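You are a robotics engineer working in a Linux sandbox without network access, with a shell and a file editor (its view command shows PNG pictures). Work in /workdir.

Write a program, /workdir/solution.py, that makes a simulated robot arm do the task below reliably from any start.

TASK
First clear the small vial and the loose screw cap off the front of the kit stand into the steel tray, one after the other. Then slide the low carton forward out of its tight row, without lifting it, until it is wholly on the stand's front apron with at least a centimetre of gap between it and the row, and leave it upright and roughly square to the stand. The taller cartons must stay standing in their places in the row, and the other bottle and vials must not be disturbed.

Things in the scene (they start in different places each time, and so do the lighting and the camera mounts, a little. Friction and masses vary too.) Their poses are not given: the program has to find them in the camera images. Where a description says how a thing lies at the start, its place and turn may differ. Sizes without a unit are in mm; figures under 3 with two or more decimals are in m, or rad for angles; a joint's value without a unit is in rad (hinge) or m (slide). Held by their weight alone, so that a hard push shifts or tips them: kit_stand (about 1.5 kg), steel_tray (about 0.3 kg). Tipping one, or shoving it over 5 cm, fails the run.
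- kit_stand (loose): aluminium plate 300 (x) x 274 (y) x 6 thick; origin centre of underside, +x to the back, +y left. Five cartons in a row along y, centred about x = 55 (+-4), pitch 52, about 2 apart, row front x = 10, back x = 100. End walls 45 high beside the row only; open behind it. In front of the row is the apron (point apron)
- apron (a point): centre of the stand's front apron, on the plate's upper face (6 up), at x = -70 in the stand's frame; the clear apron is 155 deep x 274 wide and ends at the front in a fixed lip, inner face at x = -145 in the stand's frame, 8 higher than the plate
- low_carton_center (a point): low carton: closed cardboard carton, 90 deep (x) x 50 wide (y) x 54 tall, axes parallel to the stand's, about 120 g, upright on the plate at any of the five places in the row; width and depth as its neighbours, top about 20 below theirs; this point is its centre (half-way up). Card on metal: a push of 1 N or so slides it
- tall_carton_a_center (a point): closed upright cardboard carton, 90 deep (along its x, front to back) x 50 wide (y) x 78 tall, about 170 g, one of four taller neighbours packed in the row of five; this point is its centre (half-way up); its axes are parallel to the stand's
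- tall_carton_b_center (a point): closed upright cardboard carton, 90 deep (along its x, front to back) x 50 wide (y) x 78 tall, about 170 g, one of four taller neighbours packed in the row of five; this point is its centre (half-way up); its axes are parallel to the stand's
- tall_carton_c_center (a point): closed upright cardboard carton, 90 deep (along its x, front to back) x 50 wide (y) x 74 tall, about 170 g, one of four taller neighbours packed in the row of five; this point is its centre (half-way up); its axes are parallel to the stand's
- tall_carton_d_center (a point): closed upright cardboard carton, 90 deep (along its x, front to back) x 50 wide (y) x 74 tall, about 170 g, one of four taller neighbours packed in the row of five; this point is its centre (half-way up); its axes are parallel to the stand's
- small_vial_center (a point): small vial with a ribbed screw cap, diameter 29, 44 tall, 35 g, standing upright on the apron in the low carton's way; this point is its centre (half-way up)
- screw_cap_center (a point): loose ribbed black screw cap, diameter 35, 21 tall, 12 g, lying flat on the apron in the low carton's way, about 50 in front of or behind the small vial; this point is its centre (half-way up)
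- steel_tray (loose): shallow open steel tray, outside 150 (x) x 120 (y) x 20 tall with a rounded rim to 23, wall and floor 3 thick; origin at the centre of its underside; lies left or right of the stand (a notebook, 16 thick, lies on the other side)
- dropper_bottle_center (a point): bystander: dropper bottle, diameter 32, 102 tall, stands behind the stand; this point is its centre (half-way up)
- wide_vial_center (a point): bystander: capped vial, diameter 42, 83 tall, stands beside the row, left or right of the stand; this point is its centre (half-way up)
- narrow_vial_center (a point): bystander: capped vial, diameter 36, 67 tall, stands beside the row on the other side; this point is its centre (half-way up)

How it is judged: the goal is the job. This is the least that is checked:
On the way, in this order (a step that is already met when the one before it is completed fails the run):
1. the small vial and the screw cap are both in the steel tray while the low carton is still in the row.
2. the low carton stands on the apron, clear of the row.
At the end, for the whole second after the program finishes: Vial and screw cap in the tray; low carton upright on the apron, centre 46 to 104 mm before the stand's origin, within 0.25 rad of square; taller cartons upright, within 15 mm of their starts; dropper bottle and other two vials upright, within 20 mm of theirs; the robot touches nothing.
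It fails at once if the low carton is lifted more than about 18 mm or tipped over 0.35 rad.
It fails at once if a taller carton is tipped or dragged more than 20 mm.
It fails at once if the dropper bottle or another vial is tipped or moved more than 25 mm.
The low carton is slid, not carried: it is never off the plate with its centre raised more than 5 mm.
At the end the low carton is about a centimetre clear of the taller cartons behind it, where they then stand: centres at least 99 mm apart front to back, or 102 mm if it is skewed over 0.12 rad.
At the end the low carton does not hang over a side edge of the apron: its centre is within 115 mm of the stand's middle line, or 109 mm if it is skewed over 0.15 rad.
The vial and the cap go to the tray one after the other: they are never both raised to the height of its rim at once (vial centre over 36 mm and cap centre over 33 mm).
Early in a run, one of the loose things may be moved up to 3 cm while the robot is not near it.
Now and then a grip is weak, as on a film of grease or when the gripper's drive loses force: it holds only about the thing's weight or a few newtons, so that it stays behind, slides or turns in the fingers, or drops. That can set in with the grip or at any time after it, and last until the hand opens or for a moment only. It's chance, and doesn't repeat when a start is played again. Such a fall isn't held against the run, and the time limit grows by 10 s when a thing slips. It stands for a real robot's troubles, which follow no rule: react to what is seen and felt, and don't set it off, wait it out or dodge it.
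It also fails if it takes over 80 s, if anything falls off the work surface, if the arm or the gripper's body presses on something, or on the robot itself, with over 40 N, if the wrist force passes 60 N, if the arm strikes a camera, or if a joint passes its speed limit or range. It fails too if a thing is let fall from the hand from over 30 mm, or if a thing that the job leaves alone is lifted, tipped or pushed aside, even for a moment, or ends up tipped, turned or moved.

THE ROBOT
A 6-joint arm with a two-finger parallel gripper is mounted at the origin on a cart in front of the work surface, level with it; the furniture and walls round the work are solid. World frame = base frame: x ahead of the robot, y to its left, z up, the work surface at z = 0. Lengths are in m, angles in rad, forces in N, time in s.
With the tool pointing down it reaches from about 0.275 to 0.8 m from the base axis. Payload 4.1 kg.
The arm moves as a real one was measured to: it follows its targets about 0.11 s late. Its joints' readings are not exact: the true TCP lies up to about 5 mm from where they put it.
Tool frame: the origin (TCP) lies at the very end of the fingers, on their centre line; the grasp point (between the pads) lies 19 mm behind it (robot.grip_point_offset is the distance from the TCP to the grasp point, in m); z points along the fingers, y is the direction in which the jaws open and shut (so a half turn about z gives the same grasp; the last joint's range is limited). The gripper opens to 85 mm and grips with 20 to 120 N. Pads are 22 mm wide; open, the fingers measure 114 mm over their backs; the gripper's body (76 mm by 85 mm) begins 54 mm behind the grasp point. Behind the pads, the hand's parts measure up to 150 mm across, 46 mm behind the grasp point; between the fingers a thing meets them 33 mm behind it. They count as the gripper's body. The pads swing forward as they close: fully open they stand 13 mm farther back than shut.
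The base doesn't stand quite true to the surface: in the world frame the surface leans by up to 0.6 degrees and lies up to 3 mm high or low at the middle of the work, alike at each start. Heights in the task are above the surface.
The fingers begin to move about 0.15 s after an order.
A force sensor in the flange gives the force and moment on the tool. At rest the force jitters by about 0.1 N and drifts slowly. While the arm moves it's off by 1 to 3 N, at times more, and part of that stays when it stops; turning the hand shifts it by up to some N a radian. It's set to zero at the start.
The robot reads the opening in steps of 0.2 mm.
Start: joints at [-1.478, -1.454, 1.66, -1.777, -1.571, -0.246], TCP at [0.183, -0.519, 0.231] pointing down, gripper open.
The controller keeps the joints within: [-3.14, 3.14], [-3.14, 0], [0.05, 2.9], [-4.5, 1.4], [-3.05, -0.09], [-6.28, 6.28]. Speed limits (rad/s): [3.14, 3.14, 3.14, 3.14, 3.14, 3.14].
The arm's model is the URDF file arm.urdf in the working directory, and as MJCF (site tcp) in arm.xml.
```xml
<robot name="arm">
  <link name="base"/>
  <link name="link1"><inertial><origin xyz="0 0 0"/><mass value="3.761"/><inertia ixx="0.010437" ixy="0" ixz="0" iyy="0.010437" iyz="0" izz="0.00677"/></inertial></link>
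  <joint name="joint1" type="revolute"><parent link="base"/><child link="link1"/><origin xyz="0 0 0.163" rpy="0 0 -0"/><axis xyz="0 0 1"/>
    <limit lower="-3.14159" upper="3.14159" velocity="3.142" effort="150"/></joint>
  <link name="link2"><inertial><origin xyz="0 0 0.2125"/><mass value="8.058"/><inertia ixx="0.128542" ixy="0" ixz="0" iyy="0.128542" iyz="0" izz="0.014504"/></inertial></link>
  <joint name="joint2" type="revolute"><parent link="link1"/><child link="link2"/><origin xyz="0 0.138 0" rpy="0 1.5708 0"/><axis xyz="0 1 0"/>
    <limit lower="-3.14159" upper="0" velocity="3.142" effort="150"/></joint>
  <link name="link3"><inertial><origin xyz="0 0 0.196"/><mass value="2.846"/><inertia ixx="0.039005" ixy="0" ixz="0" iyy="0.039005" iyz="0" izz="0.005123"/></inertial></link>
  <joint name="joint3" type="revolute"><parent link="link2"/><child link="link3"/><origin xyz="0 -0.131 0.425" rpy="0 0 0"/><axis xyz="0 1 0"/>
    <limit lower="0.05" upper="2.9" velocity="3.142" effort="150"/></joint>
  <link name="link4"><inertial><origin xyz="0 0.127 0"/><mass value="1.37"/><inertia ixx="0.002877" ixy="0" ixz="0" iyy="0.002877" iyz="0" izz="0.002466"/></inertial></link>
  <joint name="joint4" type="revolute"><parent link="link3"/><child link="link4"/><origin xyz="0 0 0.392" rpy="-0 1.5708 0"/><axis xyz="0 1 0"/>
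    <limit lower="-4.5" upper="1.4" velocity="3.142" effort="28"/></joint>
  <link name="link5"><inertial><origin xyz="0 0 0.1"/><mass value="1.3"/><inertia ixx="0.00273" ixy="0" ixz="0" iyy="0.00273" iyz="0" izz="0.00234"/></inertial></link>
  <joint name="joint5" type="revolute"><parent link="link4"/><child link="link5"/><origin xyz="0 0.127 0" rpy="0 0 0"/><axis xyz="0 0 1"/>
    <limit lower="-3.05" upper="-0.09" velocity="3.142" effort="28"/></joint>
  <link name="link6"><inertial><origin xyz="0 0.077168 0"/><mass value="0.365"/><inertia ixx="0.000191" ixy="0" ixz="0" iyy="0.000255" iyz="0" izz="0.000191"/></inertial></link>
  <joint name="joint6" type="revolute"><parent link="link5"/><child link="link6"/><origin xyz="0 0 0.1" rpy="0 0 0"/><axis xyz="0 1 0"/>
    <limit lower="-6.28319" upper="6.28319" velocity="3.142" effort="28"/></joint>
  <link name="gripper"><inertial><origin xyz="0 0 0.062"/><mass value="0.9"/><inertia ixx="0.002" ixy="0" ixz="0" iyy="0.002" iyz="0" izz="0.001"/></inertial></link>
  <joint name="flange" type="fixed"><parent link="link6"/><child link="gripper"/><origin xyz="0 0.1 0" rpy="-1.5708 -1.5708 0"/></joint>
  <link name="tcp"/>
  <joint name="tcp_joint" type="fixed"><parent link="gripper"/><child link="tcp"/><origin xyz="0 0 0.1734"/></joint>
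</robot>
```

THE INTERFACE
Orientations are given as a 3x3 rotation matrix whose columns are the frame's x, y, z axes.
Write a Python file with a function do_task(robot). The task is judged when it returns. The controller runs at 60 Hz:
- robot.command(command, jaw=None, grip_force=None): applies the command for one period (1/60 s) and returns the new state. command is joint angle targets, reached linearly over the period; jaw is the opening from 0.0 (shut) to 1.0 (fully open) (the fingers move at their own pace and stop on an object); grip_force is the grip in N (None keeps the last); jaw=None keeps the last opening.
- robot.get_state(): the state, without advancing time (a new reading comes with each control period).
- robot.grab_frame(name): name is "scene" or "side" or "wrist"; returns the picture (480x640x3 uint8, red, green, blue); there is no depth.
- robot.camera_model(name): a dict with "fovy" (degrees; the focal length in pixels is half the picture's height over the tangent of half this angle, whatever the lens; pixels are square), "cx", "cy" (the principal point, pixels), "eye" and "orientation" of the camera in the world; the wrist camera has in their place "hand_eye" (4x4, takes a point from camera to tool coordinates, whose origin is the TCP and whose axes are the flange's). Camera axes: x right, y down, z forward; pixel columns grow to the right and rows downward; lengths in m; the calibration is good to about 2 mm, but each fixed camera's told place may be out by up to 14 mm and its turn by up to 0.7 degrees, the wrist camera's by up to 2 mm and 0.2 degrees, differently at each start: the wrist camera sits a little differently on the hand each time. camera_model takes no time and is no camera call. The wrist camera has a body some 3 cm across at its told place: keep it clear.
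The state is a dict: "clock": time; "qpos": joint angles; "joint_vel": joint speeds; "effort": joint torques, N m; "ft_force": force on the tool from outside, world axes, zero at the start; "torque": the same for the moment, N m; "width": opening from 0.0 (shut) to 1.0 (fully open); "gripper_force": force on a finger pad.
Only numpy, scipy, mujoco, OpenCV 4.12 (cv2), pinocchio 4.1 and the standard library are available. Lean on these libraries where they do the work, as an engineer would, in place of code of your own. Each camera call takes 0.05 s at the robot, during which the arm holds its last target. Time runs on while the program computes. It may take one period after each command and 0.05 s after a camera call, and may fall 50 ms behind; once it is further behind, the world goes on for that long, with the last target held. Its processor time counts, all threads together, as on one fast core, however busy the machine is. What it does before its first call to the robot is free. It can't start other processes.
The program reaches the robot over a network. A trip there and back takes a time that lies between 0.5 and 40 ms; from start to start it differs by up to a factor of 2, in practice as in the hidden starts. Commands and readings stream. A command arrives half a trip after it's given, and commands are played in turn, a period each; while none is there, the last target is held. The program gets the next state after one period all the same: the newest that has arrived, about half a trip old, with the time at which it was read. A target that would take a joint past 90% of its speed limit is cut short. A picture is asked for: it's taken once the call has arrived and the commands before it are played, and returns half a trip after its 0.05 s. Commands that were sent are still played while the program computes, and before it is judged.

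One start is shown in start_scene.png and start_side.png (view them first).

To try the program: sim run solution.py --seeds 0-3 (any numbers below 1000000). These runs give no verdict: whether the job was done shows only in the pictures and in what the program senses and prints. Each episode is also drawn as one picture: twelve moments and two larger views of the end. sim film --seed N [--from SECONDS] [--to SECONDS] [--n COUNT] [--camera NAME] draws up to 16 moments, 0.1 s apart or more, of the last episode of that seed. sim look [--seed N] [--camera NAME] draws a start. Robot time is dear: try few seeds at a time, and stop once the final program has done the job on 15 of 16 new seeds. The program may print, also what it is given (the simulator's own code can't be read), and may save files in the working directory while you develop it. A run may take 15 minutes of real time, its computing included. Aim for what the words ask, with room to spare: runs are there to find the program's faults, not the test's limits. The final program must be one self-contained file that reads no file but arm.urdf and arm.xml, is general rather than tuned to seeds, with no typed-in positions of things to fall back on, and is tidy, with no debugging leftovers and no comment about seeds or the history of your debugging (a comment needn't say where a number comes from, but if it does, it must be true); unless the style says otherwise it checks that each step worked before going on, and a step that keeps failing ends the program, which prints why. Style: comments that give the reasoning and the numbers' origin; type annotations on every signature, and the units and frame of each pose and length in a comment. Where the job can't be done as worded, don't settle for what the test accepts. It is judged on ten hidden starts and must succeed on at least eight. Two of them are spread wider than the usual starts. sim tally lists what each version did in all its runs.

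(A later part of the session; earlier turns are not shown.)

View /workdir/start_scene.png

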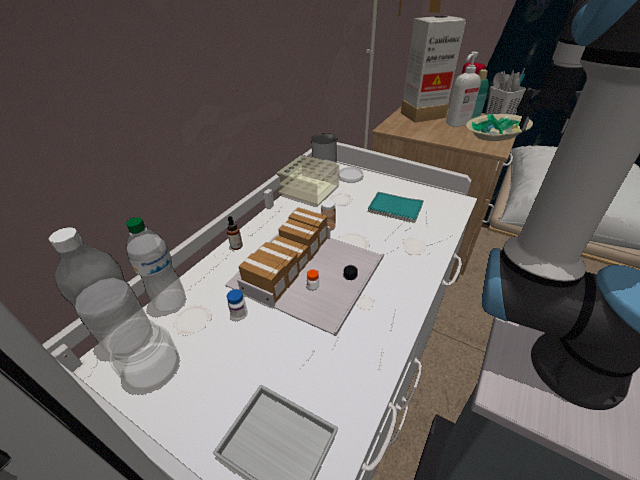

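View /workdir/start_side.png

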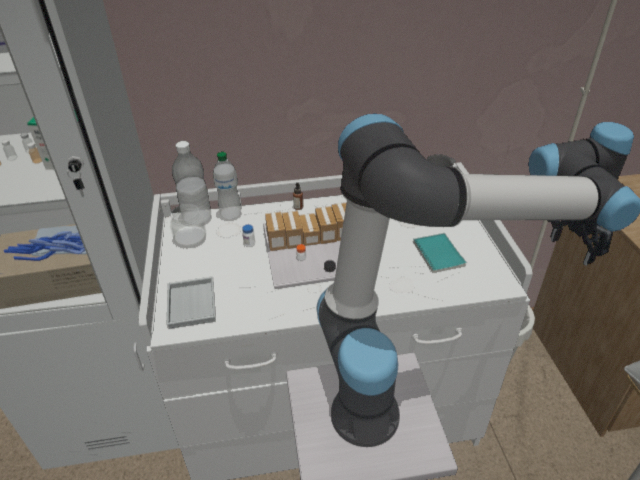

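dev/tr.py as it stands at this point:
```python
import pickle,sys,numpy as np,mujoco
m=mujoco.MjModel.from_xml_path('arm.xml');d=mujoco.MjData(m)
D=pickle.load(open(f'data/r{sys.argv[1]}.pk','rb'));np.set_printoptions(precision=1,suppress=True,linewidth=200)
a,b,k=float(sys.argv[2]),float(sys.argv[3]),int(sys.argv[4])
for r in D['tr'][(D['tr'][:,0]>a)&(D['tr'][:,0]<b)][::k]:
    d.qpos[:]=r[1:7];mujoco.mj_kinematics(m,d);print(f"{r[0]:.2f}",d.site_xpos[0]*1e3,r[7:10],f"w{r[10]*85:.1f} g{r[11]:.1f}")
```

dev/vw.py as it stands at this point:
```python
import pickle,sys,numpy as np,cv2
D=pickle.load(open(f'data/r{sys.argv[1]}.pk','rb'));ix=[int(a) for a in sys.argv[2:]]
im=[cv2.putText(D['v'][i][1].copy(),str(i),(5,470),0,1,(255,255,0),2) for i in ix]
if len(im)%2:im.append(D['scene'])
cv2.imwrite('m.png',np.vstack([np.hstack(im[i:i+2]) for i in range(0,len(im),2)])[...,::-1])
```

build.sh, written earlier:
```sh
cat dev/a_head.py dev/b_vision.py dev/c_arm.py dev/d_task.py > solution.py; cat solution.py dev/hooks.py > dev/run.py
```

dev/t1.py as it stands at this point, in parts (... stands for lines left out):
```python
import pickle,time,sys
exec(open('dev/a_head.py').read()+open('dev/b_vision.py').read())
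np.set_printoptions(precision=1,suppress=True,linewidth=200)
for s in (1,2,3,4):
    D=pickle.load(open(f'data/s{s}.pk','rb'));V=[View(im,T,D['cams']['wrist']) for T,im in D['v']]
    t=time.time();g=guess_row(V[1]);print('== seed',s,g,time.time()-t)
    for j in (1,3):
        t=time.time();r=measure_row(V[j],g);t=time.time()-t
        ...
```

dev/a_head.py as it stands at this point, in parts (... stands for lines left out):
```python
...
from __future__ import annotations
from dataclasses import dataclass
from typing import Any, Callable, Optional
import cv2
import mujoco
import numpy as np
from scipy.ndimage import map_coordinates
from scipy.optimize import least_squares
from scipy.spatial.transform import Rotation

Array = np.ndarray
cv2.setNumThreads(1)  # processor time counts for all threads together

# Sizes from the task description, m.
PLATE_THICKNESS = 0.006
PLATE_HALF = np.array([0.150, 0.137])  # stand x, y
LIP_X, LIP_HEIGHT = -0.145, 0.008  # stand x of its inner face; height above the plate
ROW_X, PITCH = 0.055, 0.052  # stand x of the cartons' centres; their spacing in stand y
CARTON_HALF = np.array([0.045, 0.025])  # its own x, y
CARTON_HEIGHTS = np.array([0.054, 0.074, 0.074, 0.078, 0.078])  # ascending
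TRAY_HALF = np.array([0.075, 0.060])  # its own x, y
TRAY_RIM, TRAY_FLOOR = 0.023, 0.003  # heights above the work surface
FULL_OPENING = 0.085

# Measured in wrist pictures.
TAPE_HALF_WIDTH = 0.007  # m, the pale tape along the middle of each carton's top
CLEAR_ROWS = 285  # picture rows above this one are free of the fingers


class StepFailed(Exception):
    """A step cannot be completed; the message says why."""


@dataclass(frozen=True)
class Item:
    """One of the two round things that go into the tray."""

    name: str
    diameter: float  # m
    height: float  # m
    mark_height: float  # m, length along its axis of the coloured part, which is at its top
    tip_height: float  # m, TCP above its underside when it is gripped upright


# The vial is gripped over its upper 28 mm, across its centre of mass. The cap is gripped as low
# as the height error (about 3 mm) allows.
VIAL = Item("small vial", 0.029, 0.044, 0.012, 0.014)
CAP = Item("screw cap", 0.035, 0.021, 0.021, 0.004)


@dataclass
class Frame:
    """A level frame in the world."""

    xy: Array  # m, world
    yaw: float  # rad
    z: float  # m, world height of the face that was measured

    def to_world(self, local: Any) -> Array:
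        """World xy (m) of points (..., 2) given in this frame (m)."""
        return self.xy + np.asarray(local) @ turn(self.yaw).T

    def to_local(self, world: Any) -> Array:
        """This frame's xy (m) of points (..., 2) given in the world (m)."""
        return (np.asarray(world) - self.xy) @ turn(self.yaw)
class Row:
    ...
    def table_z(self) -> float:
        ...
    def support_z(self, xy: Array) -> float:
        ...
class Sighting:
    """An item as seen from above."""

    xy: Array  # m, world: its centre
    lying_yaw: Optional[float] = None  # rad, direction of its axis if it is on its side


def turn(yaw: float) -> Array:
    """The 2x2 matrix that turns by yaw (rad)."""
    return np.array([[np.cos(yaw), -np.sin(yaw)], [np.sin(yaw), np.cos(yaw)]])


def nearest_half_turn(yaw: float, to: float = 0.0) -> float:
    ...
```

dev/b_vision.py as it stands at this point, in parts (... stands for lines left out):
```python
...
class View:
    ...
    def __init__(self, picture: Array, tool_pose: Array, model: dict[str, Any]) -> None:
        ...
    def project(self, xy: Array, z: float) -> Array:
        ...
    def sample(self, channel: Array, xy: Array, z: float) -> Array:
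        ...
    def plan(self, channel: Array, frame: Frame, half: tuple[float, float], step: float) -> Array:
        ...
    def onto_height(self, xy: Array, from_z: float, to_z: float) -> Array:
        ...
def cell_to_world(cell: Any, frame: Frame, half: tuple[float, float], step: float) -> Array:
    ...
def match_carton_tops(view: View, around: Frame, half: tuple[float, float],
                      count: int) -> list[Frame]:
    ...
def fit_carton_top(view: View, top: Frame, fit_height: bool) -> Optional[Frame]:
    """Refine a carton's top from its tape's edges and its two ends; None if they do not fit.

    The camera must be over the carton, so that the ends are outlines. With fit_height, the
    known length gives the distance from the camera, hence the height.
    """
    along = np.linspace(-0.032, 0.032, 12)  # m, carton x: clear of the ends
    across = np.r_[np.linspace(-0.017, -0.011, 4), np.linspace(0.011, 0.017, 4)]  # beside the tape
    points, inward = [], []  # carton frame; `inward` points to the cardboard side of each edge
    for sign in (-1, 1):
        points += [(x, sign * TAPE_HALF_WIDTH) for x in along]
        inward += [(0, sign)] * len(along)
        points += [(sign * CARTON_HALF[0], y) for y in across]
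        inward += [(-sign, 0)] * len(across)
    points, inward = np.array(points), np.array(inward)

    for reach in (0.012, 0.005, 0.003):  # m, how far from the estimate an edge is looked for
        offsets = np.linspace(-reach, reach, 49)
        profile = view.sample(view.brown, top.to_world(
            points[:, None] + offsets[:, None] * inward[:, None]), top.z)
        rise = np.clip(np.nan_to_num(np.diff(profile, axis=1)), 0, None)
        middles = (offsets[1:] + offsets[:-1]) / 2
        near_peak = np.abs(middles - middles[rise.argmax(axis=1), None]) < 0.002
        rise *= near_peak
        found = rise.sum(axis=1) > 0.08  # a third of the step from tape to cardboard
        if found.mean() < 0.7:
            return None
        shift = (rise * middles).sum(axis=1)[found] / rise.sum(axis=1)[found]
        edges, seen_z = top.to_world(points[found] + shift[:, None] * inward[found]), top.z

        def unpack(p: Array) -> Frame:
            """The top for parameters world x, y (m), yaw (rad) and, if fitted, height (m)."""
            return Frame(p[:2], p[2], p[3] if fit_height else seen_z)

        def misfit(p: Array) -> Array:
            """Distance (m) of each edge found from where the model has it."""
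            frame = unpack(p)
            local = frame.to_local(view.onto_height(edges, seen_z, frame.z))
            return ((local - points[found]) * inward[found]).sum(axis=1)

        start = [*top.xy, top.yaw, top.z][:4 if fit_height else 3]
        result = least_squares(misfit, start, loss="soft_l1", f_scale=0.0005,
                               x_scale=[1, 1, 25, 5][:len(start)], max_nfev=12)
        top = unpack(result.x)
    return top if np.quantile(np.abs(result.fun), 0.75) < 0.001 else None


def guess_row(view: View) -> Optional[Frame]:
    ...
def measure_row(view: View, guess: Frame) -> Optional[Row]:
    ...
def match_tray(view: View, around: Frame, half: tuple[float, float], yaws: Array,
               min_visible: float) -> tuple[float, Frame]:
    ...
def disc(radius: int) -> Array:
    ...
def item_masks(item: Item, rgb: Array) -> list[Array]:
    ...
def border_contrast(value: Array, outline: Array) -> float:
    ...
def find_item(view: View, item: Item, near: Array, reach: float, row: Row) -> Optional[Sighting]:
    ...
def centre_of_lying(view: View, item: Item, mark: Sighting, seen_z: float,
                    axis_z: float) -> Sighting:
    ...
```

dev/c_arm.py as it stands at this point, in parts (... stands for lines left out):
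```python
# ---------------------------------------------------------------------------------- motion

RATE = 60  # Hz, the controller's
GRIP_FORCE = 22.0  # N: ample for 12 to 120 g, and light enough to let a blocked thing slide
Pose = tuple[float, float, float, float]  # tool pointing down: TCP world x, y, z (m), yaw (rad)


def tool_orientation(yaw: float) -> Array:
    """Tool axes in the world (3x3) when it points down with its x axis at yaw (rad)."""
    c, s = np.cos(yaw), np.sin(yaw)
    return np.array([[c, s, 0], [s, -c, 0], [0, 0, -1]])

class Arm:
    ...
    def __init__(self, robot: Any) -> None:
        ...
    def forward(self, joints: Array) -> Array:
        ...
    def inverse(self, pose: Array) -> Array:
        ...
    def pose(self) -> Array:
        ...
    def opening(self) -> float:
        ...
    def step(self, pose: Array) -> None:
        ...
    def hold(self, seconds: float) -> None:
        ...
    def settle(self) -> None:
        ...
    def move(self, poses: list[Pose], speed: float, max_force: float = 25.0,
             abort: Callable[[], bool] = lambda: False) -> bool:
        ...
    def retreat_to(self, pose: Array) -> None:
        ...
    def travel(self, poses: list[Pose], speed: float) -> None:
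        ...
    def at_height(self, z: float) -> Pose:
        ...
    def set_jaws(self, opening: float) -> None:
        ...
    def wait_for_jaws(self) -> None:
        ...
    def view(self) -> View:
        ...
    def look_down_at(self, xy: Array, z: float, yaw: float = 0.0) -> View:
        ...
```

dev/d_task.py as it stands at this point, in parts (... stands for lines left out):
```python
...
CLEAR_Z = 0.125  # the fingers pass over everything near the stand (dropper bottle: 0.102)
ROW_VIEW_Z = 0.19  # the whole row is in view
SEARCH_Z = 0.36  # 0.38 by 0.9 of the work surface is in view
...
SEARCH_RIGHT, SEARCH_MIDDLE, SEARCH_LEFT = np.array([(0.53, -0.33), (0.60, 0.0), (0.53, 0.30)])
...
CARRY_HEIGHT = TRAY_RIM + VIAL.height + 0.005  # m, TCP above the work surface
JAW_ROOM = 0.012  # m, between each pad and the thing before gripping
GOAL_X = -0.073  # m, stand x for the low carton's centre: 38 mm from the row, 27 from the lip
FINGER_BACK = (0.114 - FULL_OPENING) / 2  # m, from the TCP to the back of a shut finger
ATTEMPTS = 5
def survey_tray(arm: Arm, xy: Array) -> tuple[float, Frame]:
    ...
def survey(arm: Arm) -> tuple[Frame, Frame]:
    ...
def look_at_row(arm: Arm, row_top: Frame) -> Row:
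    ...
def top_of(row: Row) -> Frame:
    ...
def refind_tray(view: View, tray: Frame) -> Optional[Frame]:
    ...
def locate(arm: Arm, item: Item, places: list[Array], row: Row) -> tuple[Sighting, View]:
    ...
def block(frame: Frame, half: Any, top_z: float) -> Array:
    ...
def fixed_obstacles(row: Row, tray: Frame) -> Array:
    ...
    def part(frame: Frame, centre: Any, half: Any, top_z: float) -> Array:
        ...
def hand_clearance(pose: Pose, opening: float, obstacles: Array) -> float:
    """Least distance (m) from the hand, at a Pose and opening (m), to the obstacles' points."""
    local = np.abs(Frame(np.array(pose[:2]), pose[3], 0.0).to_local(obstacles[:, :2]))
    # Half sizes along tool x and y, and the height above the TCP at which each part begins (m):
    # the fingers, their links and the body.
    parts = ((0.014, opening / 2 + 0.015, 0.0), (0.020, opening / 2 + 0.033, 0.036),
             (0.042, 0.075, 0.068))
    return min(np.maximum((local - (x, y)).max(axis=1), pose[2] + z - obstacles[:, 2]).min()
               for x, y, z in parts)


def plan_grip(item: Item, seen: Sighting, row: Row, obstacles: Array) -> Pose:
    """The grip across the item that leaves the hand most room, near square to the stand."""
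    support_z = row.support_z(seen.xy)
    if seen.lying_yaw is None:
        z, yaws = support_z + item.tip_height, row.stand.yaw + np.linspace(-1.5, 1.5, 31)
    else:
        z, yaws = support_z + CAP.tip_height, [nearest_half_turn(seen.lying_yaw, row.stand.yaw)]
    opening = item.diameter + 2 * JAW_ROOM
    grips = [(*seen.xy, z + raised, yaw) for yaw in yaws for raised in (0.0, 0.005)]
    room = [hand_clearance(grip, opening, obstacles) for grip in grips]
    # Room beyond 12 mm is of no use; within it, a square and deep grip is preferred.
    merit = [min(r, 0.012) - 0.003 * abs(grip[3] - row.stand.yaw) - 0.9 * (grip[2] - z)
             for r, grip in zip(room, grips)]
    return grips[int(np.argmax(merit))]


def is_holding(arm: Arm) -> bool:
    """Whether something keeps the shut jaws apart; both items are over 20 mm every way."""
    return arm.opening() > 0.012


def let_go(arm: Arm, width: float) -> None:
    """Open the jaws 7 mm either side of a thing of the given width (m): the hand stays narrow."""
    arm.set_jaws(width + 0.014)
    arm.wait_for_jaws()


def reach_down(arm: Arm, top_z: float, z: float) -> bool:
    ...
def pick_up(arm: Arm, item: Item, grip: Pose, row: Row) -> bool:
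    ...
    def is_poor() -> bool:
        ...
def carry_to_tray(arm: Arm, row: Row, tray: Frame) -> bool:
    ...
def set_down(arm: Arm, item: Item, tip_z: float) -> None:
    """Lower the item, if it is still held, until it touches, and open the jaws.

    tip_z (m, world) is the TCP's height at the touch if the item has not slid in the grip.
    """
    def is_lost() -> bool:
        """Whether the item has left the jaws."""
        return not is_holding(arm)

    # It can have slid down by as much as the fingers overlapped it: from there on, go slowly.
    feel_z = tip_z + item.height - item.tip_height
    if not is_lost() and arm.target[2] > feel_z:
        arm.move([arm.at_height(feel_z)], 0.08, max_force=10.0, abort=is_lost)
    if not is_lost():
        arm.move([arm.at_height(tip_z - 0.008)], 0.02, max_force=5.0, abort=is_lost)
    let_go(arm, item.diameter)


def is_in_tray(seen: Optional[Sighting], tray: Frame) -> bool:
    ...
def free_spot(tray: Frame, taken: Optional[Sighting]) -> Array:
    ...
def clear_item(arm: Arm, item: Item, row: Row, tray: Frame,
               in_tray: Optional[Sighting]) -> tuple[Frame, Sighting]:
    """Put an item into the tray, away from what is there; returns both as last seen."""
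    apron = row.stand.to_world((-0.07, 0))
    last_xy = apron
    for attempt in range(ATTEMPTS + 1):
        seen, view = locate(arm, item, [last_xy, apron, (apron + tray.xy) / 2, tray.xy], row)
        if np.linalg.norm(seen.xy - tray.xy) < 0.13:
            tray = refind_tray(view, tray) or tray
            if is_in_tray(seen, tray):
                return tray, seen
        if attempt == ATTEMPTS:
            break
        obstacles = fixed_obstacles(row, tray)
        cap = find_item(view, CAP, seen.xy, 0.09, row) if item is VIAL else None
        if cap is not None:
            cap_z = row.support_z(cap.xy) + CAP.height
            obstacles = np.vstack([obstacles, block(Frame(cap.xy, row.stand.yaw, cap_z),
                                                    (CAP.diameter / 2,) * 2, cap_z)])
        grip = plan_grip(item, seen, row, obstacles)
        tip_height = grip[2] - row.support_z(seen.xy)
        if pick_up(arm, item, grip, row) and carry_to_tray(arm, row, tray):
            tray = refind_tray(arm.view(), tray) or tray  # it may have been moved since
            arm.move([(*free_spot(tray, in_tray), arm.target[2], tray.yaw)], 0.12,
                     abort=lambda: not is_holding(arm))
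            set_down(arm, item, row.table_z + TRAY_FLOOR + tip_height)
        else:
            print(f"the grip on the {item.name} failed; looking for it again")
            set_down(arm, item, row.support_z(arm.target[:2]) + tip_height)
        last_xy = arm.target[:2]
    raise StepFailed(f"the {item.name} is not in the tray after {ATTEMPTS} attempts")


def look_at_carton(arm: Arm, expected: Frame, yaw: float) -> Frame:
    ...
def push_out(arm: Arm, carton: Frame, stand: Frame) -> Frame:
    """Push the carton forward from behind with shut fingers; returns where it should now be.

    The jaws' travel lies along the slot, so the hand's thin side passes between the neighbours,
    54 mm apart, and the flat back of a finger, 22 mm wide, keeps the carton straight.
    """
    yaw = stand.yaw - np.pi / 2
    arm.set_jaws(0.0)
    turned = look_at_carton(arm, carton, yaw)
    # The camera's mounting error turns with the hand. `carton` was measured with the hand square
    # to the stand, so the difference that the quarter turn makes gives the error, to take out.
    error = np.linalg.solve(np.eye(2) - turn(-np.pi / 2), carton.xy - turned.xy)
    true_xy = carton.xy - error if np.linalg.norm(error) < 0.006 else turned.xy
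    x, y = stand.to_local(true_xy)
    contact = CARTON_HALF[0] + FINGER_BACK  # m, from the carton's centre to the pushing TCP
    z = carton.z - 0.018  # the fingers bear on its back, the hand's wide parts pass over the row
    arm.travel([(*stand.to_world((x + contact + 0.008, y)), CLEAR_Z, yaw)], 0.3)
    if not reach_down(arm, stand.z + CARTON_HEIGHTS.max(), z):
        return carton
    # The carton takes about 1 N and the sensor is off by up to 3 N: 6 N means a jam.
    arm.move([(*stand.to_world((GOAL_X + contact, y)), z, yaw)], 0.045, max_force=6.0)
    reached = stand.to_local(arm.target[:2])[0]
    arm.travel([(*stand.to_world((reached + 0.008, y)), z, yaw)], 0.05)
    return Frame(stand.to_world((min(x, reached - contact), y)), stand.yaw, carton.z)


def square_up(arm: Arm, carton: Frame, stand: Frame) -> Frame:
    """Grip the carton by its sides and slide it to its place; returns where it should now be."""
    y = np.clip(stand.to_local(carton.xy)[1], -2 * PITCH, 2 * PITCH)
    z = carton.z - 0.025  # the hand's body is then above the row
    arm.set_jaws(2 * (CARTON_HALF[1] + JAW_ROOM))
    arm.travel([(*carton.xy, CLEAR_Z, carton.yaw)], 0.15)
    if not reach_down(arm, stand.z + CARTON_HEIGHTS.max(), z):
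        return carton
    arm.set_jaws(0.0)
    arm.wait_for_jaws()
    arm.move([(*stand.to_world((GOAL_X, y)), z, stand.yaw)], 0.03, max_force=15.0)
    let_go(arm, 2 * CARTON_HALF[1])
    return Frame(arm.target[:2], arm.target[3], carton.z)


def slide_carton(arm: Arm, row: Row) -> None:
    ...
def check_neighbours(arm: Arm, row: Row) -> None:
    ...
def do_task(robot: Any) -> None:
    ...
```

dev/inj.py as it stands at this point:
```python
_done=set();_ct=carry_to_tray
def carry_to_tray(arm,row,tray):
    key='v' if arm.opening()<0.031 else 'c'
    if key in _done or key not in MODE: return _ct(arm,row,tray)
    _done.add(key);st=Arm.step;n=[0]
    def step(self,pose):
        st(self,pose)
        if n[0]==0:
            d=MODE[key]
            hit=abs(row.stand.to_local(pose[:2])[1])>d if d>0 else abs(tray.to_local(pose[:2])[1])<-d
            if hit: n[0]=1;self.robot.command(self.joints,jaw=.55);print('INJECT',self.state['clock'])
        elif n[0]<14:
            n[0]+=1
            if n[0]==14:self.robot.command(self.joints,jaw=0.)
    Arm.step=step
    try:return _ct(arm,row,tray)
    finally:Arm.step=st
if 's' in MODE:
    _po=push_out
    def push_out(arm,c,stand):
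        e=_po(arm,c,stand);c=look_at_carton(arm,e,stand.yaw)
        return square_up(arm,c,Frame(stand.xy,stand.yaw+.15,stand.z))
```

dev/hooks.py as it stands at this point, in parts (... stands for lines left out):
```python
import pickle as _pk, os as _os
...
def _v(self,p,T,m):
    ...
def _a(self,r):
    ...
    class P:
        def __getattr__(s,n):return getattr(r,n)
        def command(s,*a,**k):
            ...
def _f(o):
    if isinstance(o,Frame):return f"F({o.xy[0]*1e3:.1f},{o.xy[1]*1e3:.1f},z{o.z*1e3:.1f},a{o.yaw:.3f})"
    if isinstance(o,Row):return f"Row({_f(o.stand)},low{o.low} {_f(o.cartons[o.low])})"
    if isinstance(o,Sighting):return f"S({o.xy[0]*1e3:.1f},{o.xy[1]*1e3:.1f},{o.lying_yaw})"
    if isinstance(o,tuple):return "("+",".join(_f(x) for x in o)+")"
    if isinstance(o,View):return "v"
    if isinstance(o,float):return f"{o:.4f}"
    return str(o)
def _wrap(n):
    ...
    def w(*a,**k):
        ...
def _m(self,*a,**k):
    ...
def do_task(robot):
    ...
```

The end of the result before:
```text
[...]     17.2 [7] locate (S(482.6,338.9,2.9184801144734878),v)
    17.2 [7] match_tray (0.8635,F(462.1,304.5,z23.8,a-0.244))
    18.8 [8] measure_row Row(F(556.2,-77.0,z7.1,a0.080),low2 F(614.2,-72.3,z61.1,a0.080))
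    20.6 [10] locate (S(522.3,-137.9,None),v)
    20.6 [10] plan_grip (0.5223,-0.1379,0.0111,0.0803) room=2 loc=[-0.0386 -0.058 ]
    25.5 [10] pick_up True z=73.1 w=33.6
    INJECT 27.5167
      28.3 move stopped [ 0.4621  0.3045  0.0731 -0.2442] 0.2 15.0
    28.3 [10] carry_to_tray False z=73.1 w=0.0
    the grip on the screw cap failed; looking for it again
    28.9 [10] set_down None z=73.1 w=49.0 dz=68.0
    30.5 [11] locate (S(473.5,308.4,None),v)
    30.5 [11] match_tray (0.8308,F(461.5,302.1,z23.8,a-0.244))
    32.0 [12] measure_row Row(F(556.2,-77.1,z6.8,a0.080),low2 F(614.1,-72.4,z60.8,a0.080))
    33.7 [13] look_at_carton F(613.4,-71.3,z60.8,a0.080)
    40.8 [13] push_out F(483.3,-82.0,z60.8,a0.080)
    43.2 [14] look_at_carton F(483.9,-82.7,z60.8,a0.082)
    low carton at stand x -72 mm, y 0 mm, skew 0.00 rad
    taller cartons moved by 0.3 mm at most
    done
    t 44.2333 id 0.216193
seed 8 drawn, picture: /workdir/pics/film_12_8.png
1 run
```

```bash
cd /workdir; python3 dev/tr.py 0.210216 18.8 21.2 4; python3 dev/tr.py 0.210216 11.1 12.2 4;python3 dev/vw.py 0.216193 7 11; cp m.png m2.png; python3 dev/vw.py 0.210216 5 6 10; python3 -c "
import cv2,numpy as np
cv2.imwrite('m.png',np.vstack([cv2.imread('m.png'),cv2.imread('m2.png')]))"
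```

View /workdir/m.png

```text
18.82 [ 402.  -134.2   23.2] [ 0.8 -1.2  0.9] w53.0 g0.0
18.88 [ 402.  -134.2   21.2] [ 0.5 -0.8  0.7] w53.0 g0.0
18.95 [ 402.  -134.2   19.2] [ 0.1 -1.4  0.7] w53.0 g0.0
19.02 [ 402.  -134.2   17.2] [ 0.5 -1.1 -0.6] w53.0 g0.0
19.08 [ 402.  -134.2   15.2] [ 0.8 -1.7 -0.2] w53.0 g0.0
19.15 [ 402.  -134.2   13.2] [ 1.2 -1.8 -0.1] w53.0 g0.0
19.22 [ 402.  -134.2   11.2] [ 1.2 -1.7 -0.1] w53.0 g0.0
19.28 [ 402.  -134.2    9.2] [ 0.4 -1.4 -0.1] w53.0 g0.0
19.35 [ 402.  -134.2    7.2] [ 0.5 -0.8  0.1] w53.0 g0.0
19.42 [ 402.  -134.1    5.6] [ 0.2 -1.4 -0.2] w53.0 g0.0
19.48 [ 401.9 -134.1    4.8] [ 0.  -1.3 -0.3] w53.0 g0.0
19.55 [ 402.  -134.2    4.6] [ 0.7 -1.2 -0.1] w53.0 g0.0
19.62 [ 402.  -134.2    4.5] [ 0.1 -1.4  0. ] w53.0 g0.0
19.68 [ 402.  -134.2    4.5] [ 0.5 -1.2 -0.3] w50.6 g0.0
19.75 [ 402.  -134.2    4.5] [ 0.4 -1.2 -0.3] w41.0 g0.0
19.82 [ 401.7 -134.2    4.5] [-24.9   7.7  40.3] w32.0 g18.9
19.88 [ 401.1 -134.2    4.6] [-23.5   7.2  33.9] w30.8 g16.9
19.95 [ 401.1 -134.3    4.8] [-23.8   6.   35.2] w28.9 g17.4
20.02 [ 401.1 -134.3    4.8] [-23.3   5.7  34.6] w28.9 g17.1
20.08 [ 401.1 -134.3    4.8] [-23.2   5.8  34.5] w28.9 g17.1
20.15 [ 401.1 -134.3    4.8] [-23.1   6.1  34.2] w28.9 g17.0
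20.22 [ 401.  -134.3    5. ] [-18.5   2.1  17.5] w28.2 g19.3
20.28 [ 401.8 -134.2    6.5] [ 1.3 -0.9  1.6] w28.1 g22.1
20.35 [ 401.6 -134.3    6.2] [ 0.4 -1.  -0.8] w28.1 g22.1
20.42 [ 401.2 -134.2    5.5] [ 0.2 -0.9 -0.5] w28.1 g22.1
20.48 [ 401.1 -134.2    5.2] [-0.2 -1.2 -0.2] w28.1 g22.1
20.55 [ 401.1 -134.2    5. ] [ 0.3 -1.4  0.9] w28.2 g18.8
20.62 [ 401.4 -134.4    4.8] [-0.5 -0.9 15.8] w28.9 g8.4
20.68 [ 401.6 -134.5    4.9] [ 0.3 -1.5  5.1] w29.1 g2.3
20.75 [ 401.3 -134.5    5. ] [-0.6 -2.1  3.6] w28.1 g22.8
20.82 [ 401.3 -134.5    5.1] [-0.1 -2.6  2.3] w28.1 g22.6
20.88 [ 401.3 -134.5    5.1] [ 0.1 -3.   1.8] w28.1 g22.6
20.95 [ 401.2 -134.4    5. ] [ 0.4 -1.3  0.2] w32.7 g0.0
21.02 [ 401.2 -134.3    4.9] [ 0.3 -1.1 -0. ] w42.1 g0.0
21.08 [ 401.2 -134.3    4.9] [ 0.4 -1.1  0.1] w42.9 g0.0
21.15 [ 401.2 -134.3    4.9] [ 0.1 -1.7  0. ] w42.9 g0.0
11.11 [414.5  -5.4  72.5] [-3.   2.2 -2.3] w28.1 g24.4
11.18 [413.3 -18.7  72.5] [-3.4  2.5 -0.2] w28.1 g24.4
11.24 [412.2 -32.   72.5] [-3.5  1.5  0.3] w28.1 g24.4
11.31 [411.1 -45.1  72.5] [-3.5 -0.8  0.1] w28.1 g24.4
11.38 [410.  -56.7  72.5] [-3.6  2.7 -1. ] w28.1 g24.4
11.44 [409.  -69.   72.5] [-3.4  1.4 -0.3] w30.5 g0.0
11.51 [407.9 -81.9  72.5] [-3.6  2.1 -0.4] w40.2 g0.0
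11.57 [406.8 -94.2  72.5] [-3.2  1.5 -0.4] w46.6 g0.0
11.64 [ 405.8 -105.9   72.5] [-3.1  2.9  1. ] w46.8 g0.0
11.71 [ 404.7 -118.5   72.5] [-3.9  2.2  0.6] w39.7 g0.0
11.78 [ 403.6 -131.6   72.5] [-3.9  1.4 -1.3] w29.8 g0.0
11.84 [ 402.5 -144.8   72.5] [-3.1  1.2 -0.3] w19.9 g0.0
11.91 [ 401.4 -158.1   72.5] [-3.7  2.6  0.7] w9.9 g0.0
11.97 [ 400.4 -170.8   72.5] [-2.6  0.6 -0.2] w0.7 g0.0
12.04 [ 399.9 -177.7   72.5] [-3.2  1.  -0.6] w0.0 g0.0
12.11 [ 399.7 -179.9   72.5] [-3.1  1.5  0.1] w0.0 g0.0
12.18 [ 399.7 -180.5   72.5] [-3.4  1.4 -0.4] w0.0 g0.0
```

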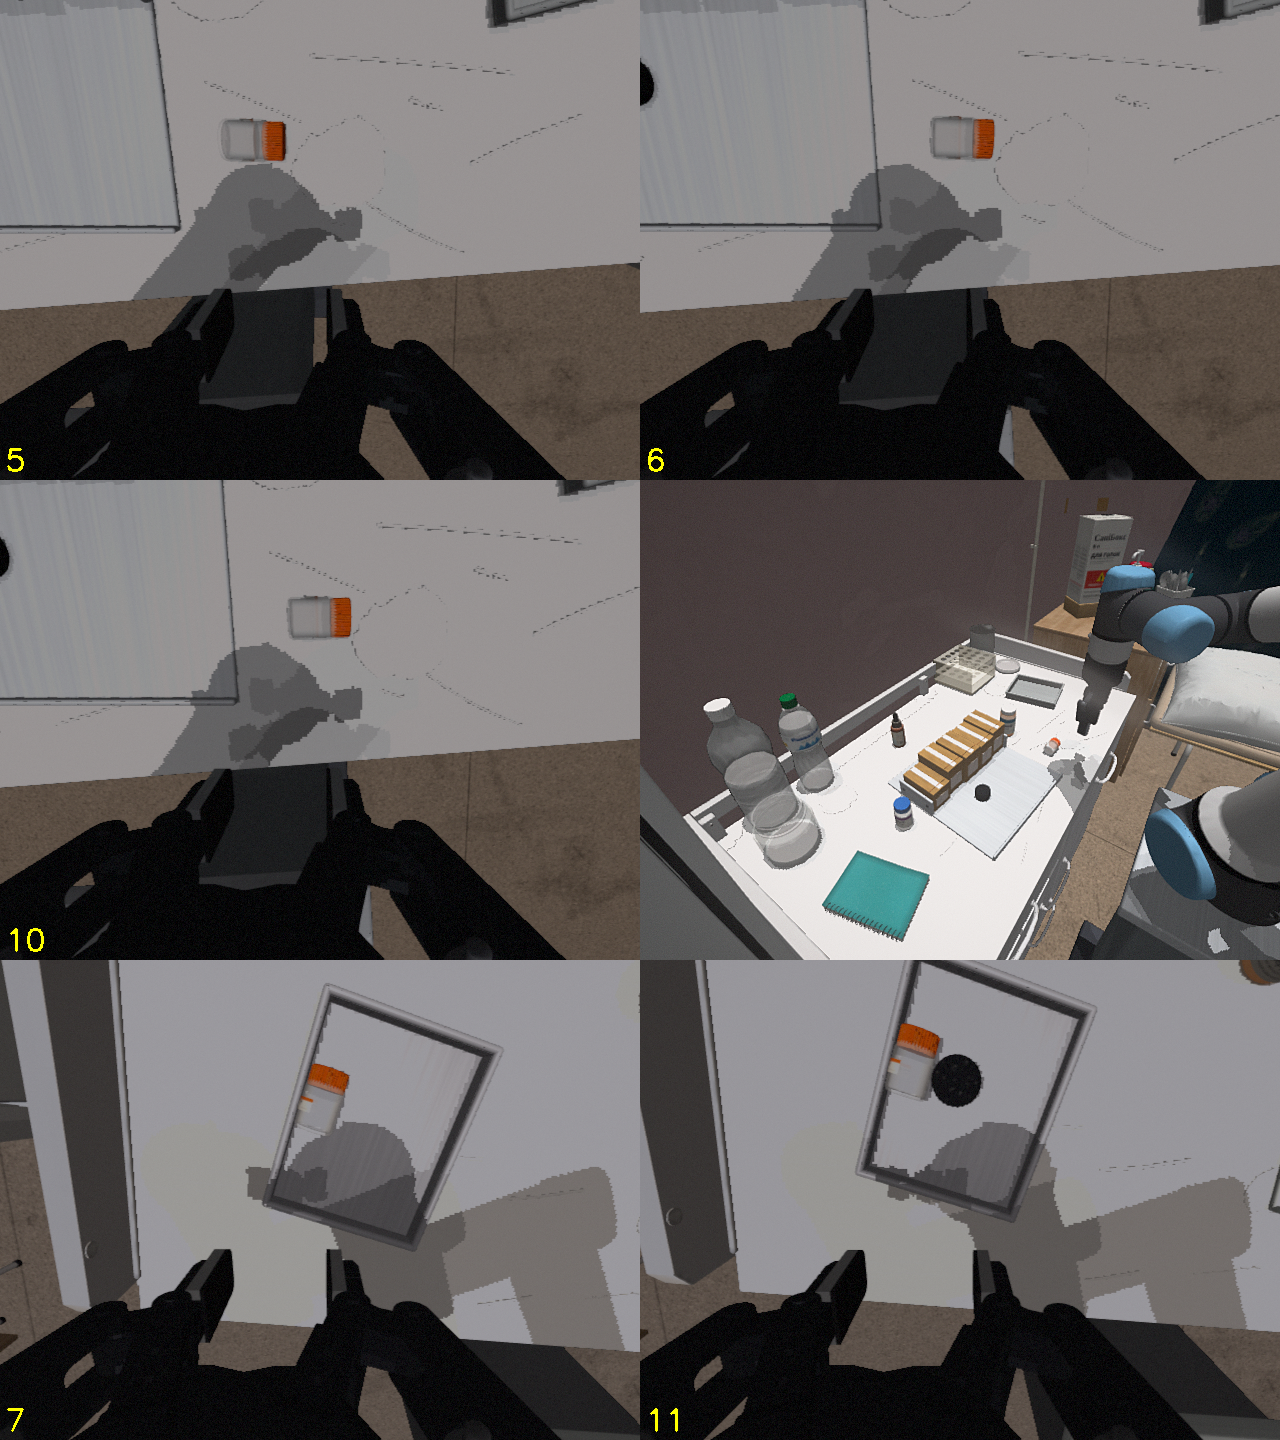

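```bash
cd /workdir; (cat solution.py; cat <<'E'

def do_task(robot):
    arm=Arm(robot);arm.set_jaws(0)
    row=look_at_row(arm,guess_row(arm.look_down_at(SEARCH_MIDDLE,SEARCH_Z)));S=row.stand
    ys=S.to_local([c.xy for c in row.cartons])[:,1];print('pitch',np.polyfit(range(5),ys,1)[0]*1e3,'z',S.z*1e3)
    side=-1 if row.low>2 else 1
    v=arm.look_down_at(S.to_world((-.07,0)),.2)
    its=[S.to_local(find_item(v,i,S.to_world((-.07,0)),.15,row).xy) for i in (VIAL,CAP)]
    y=max(np.linspace(-.1,.1,11),key=lambda y:min(abs(y-i[1]) for i in its))
    out=[]
    for p in ((-.05,y),(-.125,y),(-.1,-.19)):
        xy=S.to_world(p);z=row.support_z(xy)
        arm.travel([(*xy,.09,S.yaw)],.3);arm.travel([arm.at_height(z+.011)],.15)
        arm.move([arm.at_height(z-.008)],.012,max_force=3.5);out.append(round((arm.target[2]-z)*1e3,1));arm.move([arm.at_height(.09)],.2,60)
    print(out)
E
) > dev/probe.py; sim run dev/probe.py --seeds 5-9 | grep -v drawn
```

```text
seed 5: ran (16.41 s)
  peaks (forces smoothed over 0.04 s; joint_speed as a share of its limit): {'wrist_N': 25.45, 'joint_speed': 0.33}
  printed:
    pitch 52.61202083587421 z 5.763086865715139
    [np.float64(4.6), np.float64(4.8), np.float64(5.4)]
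seed 6: ran (16.9 s)
  peaks (forces smoothed over 0.04 s; joint_speed as a share of its limit): {'wrist_N': 24.38, 'joint_speed': 0.33}
  printed:
    pitch 52.71765034714783 z 8.040613270814317
    [np.float64(2.4), np.float64(2.6), np.float64(3.4)]
seed 7: ran (15.94 s)
  peaks (forces smoothed over 0.04 s; joint_speed as a share of its limit): {'wrist_N': 35.51, 'joint_speed': 0.37}
  printed:
    pitch 52.76603444513414 z 6.531687004010286
    [np.float64(4.2), np.float64(4.4), np.float64(4.6)]
seed 8: ran (16.24 s)
  peaks (forces smoothed over 0.04 s; joint_speed as a share of its limit): {'wrist_N': 21.53, 'joint_speed': 0.33}
  printed:
    pitch 52.796889783663666 z 6.93416525417817
    [np.float64(3.8), np.float64(4.0), np.float64(4.8)]
seed 9: ran (16.06 s)
  peaks (forces smoothed over 0.04 s; joint_speed as a share of its limit): {'wrist_N': 17.61, 'joint_speed': 0.33}
  printed:
    pitch 52.724495854645184 z 7.524207892932525
    [np.float64(3.4), np.float64(3.6), np.float64(4.0)]
5 run
```

```bash
cd /workdir; python3 - <<'E'
def edit(f,pairs=(),blocks=()):
    s=open(f).read()
    for a,b in pairs:
        assert a in s,a
        s=s.replace(a,b)
    for a,b,new in blocks:
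        i=s.index(a); j=s.index(b,i); s=s[:i]+new+s[j:]
    open(f,'w').write(s)
edit('dev/a_head.py',[("CLEAR_ROWS = 285","""# m: a carton's outline reads 0.65 mm short at each end. With this value the plate's height as
# seen agrees to about 1 mm with its height as found by touch.
SEEN_HALF_LENGTH = 0.04435
CLEAR_ROWS = 285"""),
("""# The vial is gripped over its upper 28 mm, across its centre of mass. The cap is gripped as low
# as the height error (about 3 mm) allows.
""","""# The vial is gripped across its centre of mass. The cap is gripped as low as leaves room for the
# height error and keeps the gripper's body (73 mm behind the TCP) above the tallest cartons.
"""),("0.021, 0.021, 0.004)","0.021, 0.021, 0.006)"),
("def turn(yaw",'''@dataclass
class Grip:
    """A way to take hold of an item."""

    pose: Pose
    opening: float  # m, of the jaws on the way down
    room: float  # m, least distance from the hand to anything else


def turn(yaw'''),
("Array = np.ndarray\n","Array = np.ndarray\nPose = tuple[float, float, float, float]  # tool pointing down: TCP world x, y, z (m), yaw (rad)\n")])
edit('dev/b_vision.py',[("(sign * CARTON_HALF[0], y) for y","(sign * SEEN_HALF_LENGTH, y) for y")])
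edit('dev/c_arm.py',[("Pose = tuple[float, float, float, float]  # tool pointing down: TCP world x, y, z (m), yaw (rad)\n","")])
edit('dev/d_task.py',[("z = carton.z - 0.018","z = carton.z - 0.020"),
("let_go(arm, 2 * CARTON_HALF[1])","let_go(arm)"),("let_go(arm, item.diameter)","let_go(arm)"),("tip_z - 0.008","tip_z - 0.005"),
("tip_height = grip[2] -","tip_height = grip.pose[2] -"),("pick_up(arm, item, grip, row)","pick_up(arm, grip, row)"),
("reach_down(arm, stand.z + CARTON_HEIGHTS.max(), z)","reach_down(arm, stand.z + CARTON_HEIGHTS.max(), z, 0.03)")],
[("    # Half sizes along tool x and y, and","def is_holding",'''    # Half sizes along tool x and y, and the height above the TCP at which each part begins (m):
    # the fingers, their links, the knuckles and the body.
    parts = ((0.014, opening / 2 + FINGER_BACK, 0.0), (0.020, opening / 2 + 0.033, 0.036),
             (0.020, 0.075, 0.060), (0.043, 0.043, 0.072))
    return min(np.maximum((local - (x, y)).max(axis=1), pose[2] + z - obstacles[:, 2]).min()
               for x, y, z in parts)


def plan_grip(item: Item, seen: Sighting, row: Row, obstacles: Array) -> Grip:
    """The grip that leaves the hand most room among the obstacles' points (world, m)."""
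    square = row.stand.yaw
    if seen.lying_yaw is None:
        z = row.support_z(seen.xy) + item.tip_height
        ways = [(square + skew, item.diameter) for skew in np.linspace(-1.5, 1.5, 31)]
    else:  # across its axis or end to end, with the pads reaching below the axis
        z = row.support_z(seen.xy) + 0.007
        ways = [(nearest_half_turn(seen.lying_yaw, square), item.diameter),
                (nearest_half_turn(seen.lying_yaw + np.pi / 2, square), item.height)]
    grips = []
    for yaw, width in ways:
        for raised in (0.0, 0.004):
            pose, opening = (*seen.xy, z + raised, yaw), width + 2 * JAW_ROOM
            grips.append(Grip(pose, opening, hand_clearance(pose, opening, obstacles)))
    # Room beyond 12 mm is of no use; within it, a square and deep grip is preferred.
    best = max(grips, key=lambda grip: min(grip.room, 0.012) - 0.003 * abs(grip.pose[3] - square)
               - 0.8 * (grip.pose[2] - z))
    if best.room < -0.012:  # more than the hand's and the obstacles' outlines are overstated by
        raise StepFailed(f"there is no room to grip the {item.name}")
    return best


'''),
("def let_go","def carry_to_tray",'''def let_go(arm: Arm) -> None:
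    """Open the jaws by just 7 mm a side, which keeps the hand narrow among other things."""
    arm.set_jaws(arm.opening() + 0.014)
    arm.wait_for_jaws()


def reach_down(arm: Arm, top_z: float, z: float, speed: float) -> bool:
    """Lower the TCP to world height z (m), feeling its way at `speed` (m/s) from top_z (m).

    False if it lands on something well short of z.
    """
    arm.travel([arm.at_height(top_z + 0.006)], 0.15)
    arm.move([arm.at_height(z)], speed, max_force=6.0)
    return arm.target[2] < z + 0.004


def pick_up(arm: Arm, grip: Grip, row: Row) -> bool:
    """Grip an item and lift it to carrying height; False if the grip misses or is weak."""
    def is_poor() -> bool:
        """Whether the jaws are empty or have lost most of their force."""
        return not is_holding(arm) or arm.state["gripper_force"] < 0.3 * GRIP_FORCE

    x, y, z, yaw = grip.pose
    arm.set_jaws(grip.opening)
    arm.travel([(x, y, CLEAR_Z, yaw)], 0.3)
    # Fingertips landing on metal at 12 mm/s were measured to peak at 35 N: no faster if they may.
    if not reach_down(arm, row.stand.z + VIAL.height, z, 0.03 if grip.room > 0.002 else 0.012):
        return False
    arm.set_jaws(0.0)
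    arm.wait_for_jaws()
    # The force limit is high because any load left from closing is released on the way up.
    return not is_poor() and arm.move([arm.at_height(row.table_z + CARRY_HEIGHT)], 0.1,
                                      max_force=50.0, abort=is_poor)


''')])
edit('dev/hooks.py',[("""ex=f" room={hand_clearance(r,a[0].diameter+2*JAW_ROOM,a[3])*1e3:.0f} loc={a[2].stand.to_local(np.array(r[:2]))}\"""","""ex=f" loc={a[2].stand.to_local(np.array(r.pose[:2]))}\""""),
("    if isinstance(o,View)","    if isinstance(o,Grip):return _f((o.pose,o.opening,float(o.room)))\n    if isinstance(o,View)")])
E
sh dev/build.sh
(cat dev/run.py; echo "MODE={'v':.123,'s':1}"; cat dev/inj.py) > dev/runA.py
(cat dev/run.py; echo "MODE={'v':-.135,'c':.10}"; cat dev/inj.py) > dev/runB.py
sim run dev/runA.py --seeds 7; sim run dev/runB.py --seeds 9-10
```

```text
seed 7: ran (72.5 s, 0.06 s of it while the program computed)
  peaks (forces smoothed over 0.04 s; joint_speed as a share of its limit): {'wrist_N': 14.86, 'joint_speed': 0.6}
  printed:
    1.5 [0] match_tray (0.7966,F(559.7,-343.4,z23.0,a0.143))
    4.0 [2] measure_row Row(F(500.2,59.9,z10.3,a-0.086),low4 F(561.4,158.8,z64.3,a-0.091))
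    5.7 [4] locate (S(404.1,124.5,None),v)
    5.7 [4] plan_grip ((0.4041,0.1245,0.0243,-0.0863),0.0530,0.0272) loc=[-0.1014  0.056 ]
    10.2 [4] pick_up True z=76.3 w=28.1
    INJECT 11.2333
      12.2 move stopped [ 0.3996 -0.1809  0.0763  0.0238] 0.2 15.0
    12.2 [4] carry_to_tray False z=76.3 w=0.0
    the grip on the small vial failed; looking for it again
    12.6 [4] set_down None z=76.3 w=14.0 dz=58.0
    14.9 [6] locate (S(400.2,-132.2,-1.7491524730529873),v)
    14.9 [6] plan_grip ((0.4002,-0.1322,0.0113,-0.1784),0.0680,0.0243) loc=[-0.0831 -0.2   ]
    19.8 [6] pick_up True z=76.3 w=43.1
    21.7 [6] carry_to_tray True z=76.3 w=43.1
    21.8 [7] match_tray (0.4986,F(554.0,-354.5,z27.3,a0.173))
    25.4 [7] set_down None z=15.1 w=57.2 dz=0.8
    27.1 [8] locate (S(583.2,-350.2,-1.387304050415704),v)
    27.1 [8] match_tray (0.8223,F(551.6,-355.0,z27.3,a0.173))
    28.7 [9] measure_row Row(F(500.2,60.0,z10.5,a-0.086),low4 F(561.3,158.9,z64.5,a-0.090))
    30.4 [11] locate (S(460.2,93.8,None),v)
    30.4 [11] plan_grip ((0.4602,0.0938,0.0165,-0.1861),0.0590,0.0083) loc=[-0.0427  0.0302]
    35.2 [11] pick_up True z=76.5 w=33.4
    38.3 [11] carry_to_tray True z=76.5 w=33.4
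    38.3 [12] match_tray (0.5174,F(554.0,-354.5,z27.3,a0.173))
    41.4 [12] set_down None z=15.1 w=47.5 dz=1.6
    43.1 [13] locate (S(523.9,-360.0,None),v)
    43.1 [13] match_tray (0.6767,F(543.3,-351.3,z27.3,a0.173))
    44.7 [14] measure_row Row(F(500.2,60.1,z10.5,a-0.087),low4 F(561.4,159.0,z64.5,a-0.090))
    46.4 [15] look_at_carton F(561.2,159.1,z64.5,a-0.084)
    53.4 [15] push_out F(436.5,170.0,z64.5,a-0.087)
    55.9 [16] look_at_carton F(437.0,169.3,z64.5,a-0.085)
    61.4 [16] square_up F(420.8,159.3,z64.5,a0.063)
    63.1 [17] look_at_carton F(420.8,158.8,z64.5,a0.065)
    low carton at stand x -88 mm, y 91 mm, skew 0.15 rad
    68.5 [17] square_up F(435.4,157.5,z64.5,a-0.087)
    70.1 [18] look_at_carton F(435.5,157.1,z64.5,a-0.087)
    low carton at stand x -73 mm, y 91 mm, skew 0.00 rad
    taller cartons moved by 0.5 mm at most
    done
    t 71.1417 id 0.210216
seed 7 drawn, picture: /workdir/pics/film_18_7.png
1 run
seed 9: ran (68.09 s, 0.12 s of it while the program computed)
  peaks (forces smoothed over 0.04 s; joint_speed as a share of its limit): {'wrist_N': 14.45, 'joint_speed': 0.58}
  printed:
    1.5 [0] match_tray (0.3513,F(370.0,-470.0,z23.0,a-1.571))
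    3.6 [1] match_tray (0.7316,F(440.5,370.6,z23.0,a-0.214))
    6.0 [3] measure_row Row(F(577.2,-24.6,z11.2,a0.079),low3 F(628.2,31.6,z65.2,a0.078))
    7.8 [5] locate (S(458.6,16.8,None),v)
    7.8 [5] plan_grip ((0.4586,0.0168,0.0252,0.0789),0.0530,0.0160) loc=[-0.115   0.0506]
    12.2 [5] pick_up True z=77.2 w=28.1
    INJECT 13.425
      14.3 move stopped [ 0.4465  0.3473  0.0772 -0.1902] 0.2 15.0
    14.3 [5] carry_to_tray False z=77.2 w=0.0
    the grip on the small vial failed; looking for it again
    14.8 [5] set_down None z=77.2 w=14.0 dz=58.0
    17.2 [7] locate (S(463.5,246.4,-1.6230424185991559),v)
    17.2 [7] match_tray (0.8726,F(438.9,376.0,z28.2,a-0.184))
    17.2 [7] plan_grip ((0.4635,0.2464,0.0122,-0.0522),0.0680,0.0098) loc=[-0.0921  0.2791]
    22.1 [7] pick_up True z=77.2 w=43.1
    INJECT 22.1167
      23.0 move stopped [ 0.4452  0.343   0.0772 -0.1506] 0.2 15.0
    23.0 [7] carry_to_tray False z=77.2 w=0.0
    the grip on the small vial failed; looking for it again
    23.5 [7] set_down None z=77.2 w=14.0 dz=65.0
    25.9 [9] locate (S(462.6,234.0,-1.6371210238222704),v)
    25.9 [9] plan_grip ((0.4626,0.2340,0.0122,-0.0663),0.0680,0.0200) loc=[-0.0939  0.2668]
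    30.8 [9] pick_up True z=77.2 w=43.1
    32.0 [9] carry_to_tray True z=77.2 w=43.1
    32.1 [10] match_tray (0.5668,F(441.8,378.0,z28.2,a-0.184))
    35.8 [10] set_down None z=15.3 w=57.2 dz=0.1
    37.5 [11] locate (S(472.2,369.7,-1.7810786877691076),v)
    37.5 [11] match_tray (0.8312,F(441.8,378.0,z28.2,a-0.184))
    39.1 [12] measure_row Row(F(577.1,-24.6,z11.4,a0.079),low3 F(628.2,31.5,z65.4,a0.078))
    40.9 [14] locate (S(529.6,37.7,None),v)
    40.9 [14] plan_grip ((0.5296,0.0377,0.0174,0.3789),0.0590,0.0109) loc=[-0.0424  0.0659]
    45.7 [14] pick_up True z=77.4 w=33.4
    47.9 [14] carry_to_tray True z=77.4 w=33.4
    48.0 [15] match_tray (0.5609,F(441.8,378.0,z28.2,a-0.184))
    51.1 [15] set_down None z=14.8 w=47.5 dz=0.5
    52.9 [16] locate (S(412.6,381.2,None),v)
    52.9 [16] match_tray (0.6419,F(439.4,378.5,z28.2,a-0.184))
    54.6 [17] measure_row Row(F(577.1,-24.7,z11.7,a0.078),low3 F(628.1,31.4,z65.7,a0.078))
    56.2 [18] look_at_carton F(625.3,32.9,z65.7,a0.077)
    63.3 [18] push_out F(500.1,23.5,z65.7,a0.078)
    65.7 [19] look_at_carton F(501.4,21.5,z65.7,a0.082)
    low carton at stand x -72 mm, y 52 mm, skew 0.00 rad
    taller cartons moved by 0.2 mm at most
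    done
    t 66.725 id 0.217967
seed 10: ran (70.13 s, 0.13 s of it while the program computed)
  peaks (forces smoothed over 0.04 s; joint_speed as a share of its limit): {'wrist_N': 23.23, 'joint_speed': 0.52}
  printed:
    1.5 [0] match_tray (0.2329,F(632.2,-201.3,z23.0,a-0.214))
    3.6 [1] match_tray (0.6169,F(377.4,373.6,z23.0,a-0.071))
    6.0 [3] measure_row Row(F(546.8,11.7,z9.0,a-0.110),low1 F(597.3,-46.2,z63.0,a-0.109))
    7.7 [5] locate (S(473.6,-13.5,None),v)
    7.7 [5] plan_grip ((0.4736,-0.0135,0.0230,0.2898),0.0530,0.0148) loc=[-0.07   -0.0331]
    12.2 [5] pick_up True z=75.0 w=28.1
    INJECT 13.5833
      14.5 move stopped [0.4358 0.3269 0.075  0.0176] 0.2 15.0
    14.5 [5] carry_to_tray False z=75.0 w=0.0
    the grip on the small vial failed; looking for it again
    14.9 [5] set_down None z=75.0 w=14.0 dz=58.0
    17.2 [7] locate (S(492.7,322.1,-1.5485613845911046),v)
    17.2 [7] match_tray (0.4970,F(383.8,358.1,z26.0,a-0.071))
    17.2 [7] plan_grip ((0.4927,0.3221,0.0100,0.0222),0.0680,0.0145) loc=[-0.0879  0.3025]
    22.2 [7] pick_up True z=75.0 w=43.1
    INJECT 22.1917
      23.1 move stopped [ 0.3995  0.3529  0.075  -0.0579] 0.2 15.0
    23.1 [7] carry_to_tray False z=75.0 w=0.0
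    the grip on the small vial failed; looking for it again
    23.6 [7] set_down None z=75.0 w=14.0 dz=65.0
    27.1 [10] locate (S(486.1,322.4,-1.5651046653434442),v)
    27.1 [10] match_tray (0.5186,F(383.8,358.1,z26.0,a-0.071))
    27.1 [10] plan_grip ((0.4861,0.3224,0.0100,0.0057),0.0680,0.0094) loc=[-0.0945  0.3021]
    32.1 [10] pick_up True z=75.0 w=43.1
    33.0 [10] carry_to_tray True z=75.0 w=43.1
    33.1 [11] match_tray (0.5062,F(383.8,358.1,z26.0,a-0.071))
    36.8 [11] set_down None z=13.2 w=57.2 dz=0.3
    38.6 [12] locate (S(413.0,357.1,-1.645516477474254),v)
    38.6 [12] match_tray (0.8124,F(383.4,353.1,z26.0,a-0.071))
    40.2 [13] measure_row Row(F(546.8,11.4,z9.0,a-0.108),low1 F(597.2,-46.4,z63.0,a-0.108))
    42.0 [15] locate (S(439.6,-77.7,None),v)
    42.0 [15] plan_grip ((0.4396,-0.0777,0.0150,-0.1083),0.0590,0.0340) loc=[-0.0969 -0.1002]
    46.8 [15] pick_up True z=75.0 w=33.4
    49.7 [15] carry_to_tray True z=75.0 w=33.4
    49.8 [16] match_tray (0.5087,F(383.4,355.6,z26.0,a-0.011))
    53.0 [16] set_down None z=12.0 w=47.5 dz=0.0
    54.8 [17] locate (S(352.8,356.7,None),v)
    54.8 [17] match_tray (0.6175,F(373.3,353.8,z26.0,a-0.071))
    56.4 [18] measure_row Row(F(546.8,11.5,z9.0,a-0.109),low1 F(597.3,-46.3,z63.0,a-0.108))
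    58.1 [19] look_at_carton F(598.5,-45.8,z63.0,a-0.110)
    65.3 [19] push_out F(468.5,-32.6,z63.0,a-0.109)
    67.8 [20] look_at_carton F(468.2,-32.4,z63.0,a-0.104)
    low carton at stand x -73 mm, y -52 mm, skew 0.00 rad
    taller cartons moved by 0.2 mm at most
    done
    t 68.7583 id 0.213053
seed 9 drawn, picture: /workdir/pics/film_20_9.png
seed 10 drawn, picture: /workdir/pics/film_20_10.png
2 run
```

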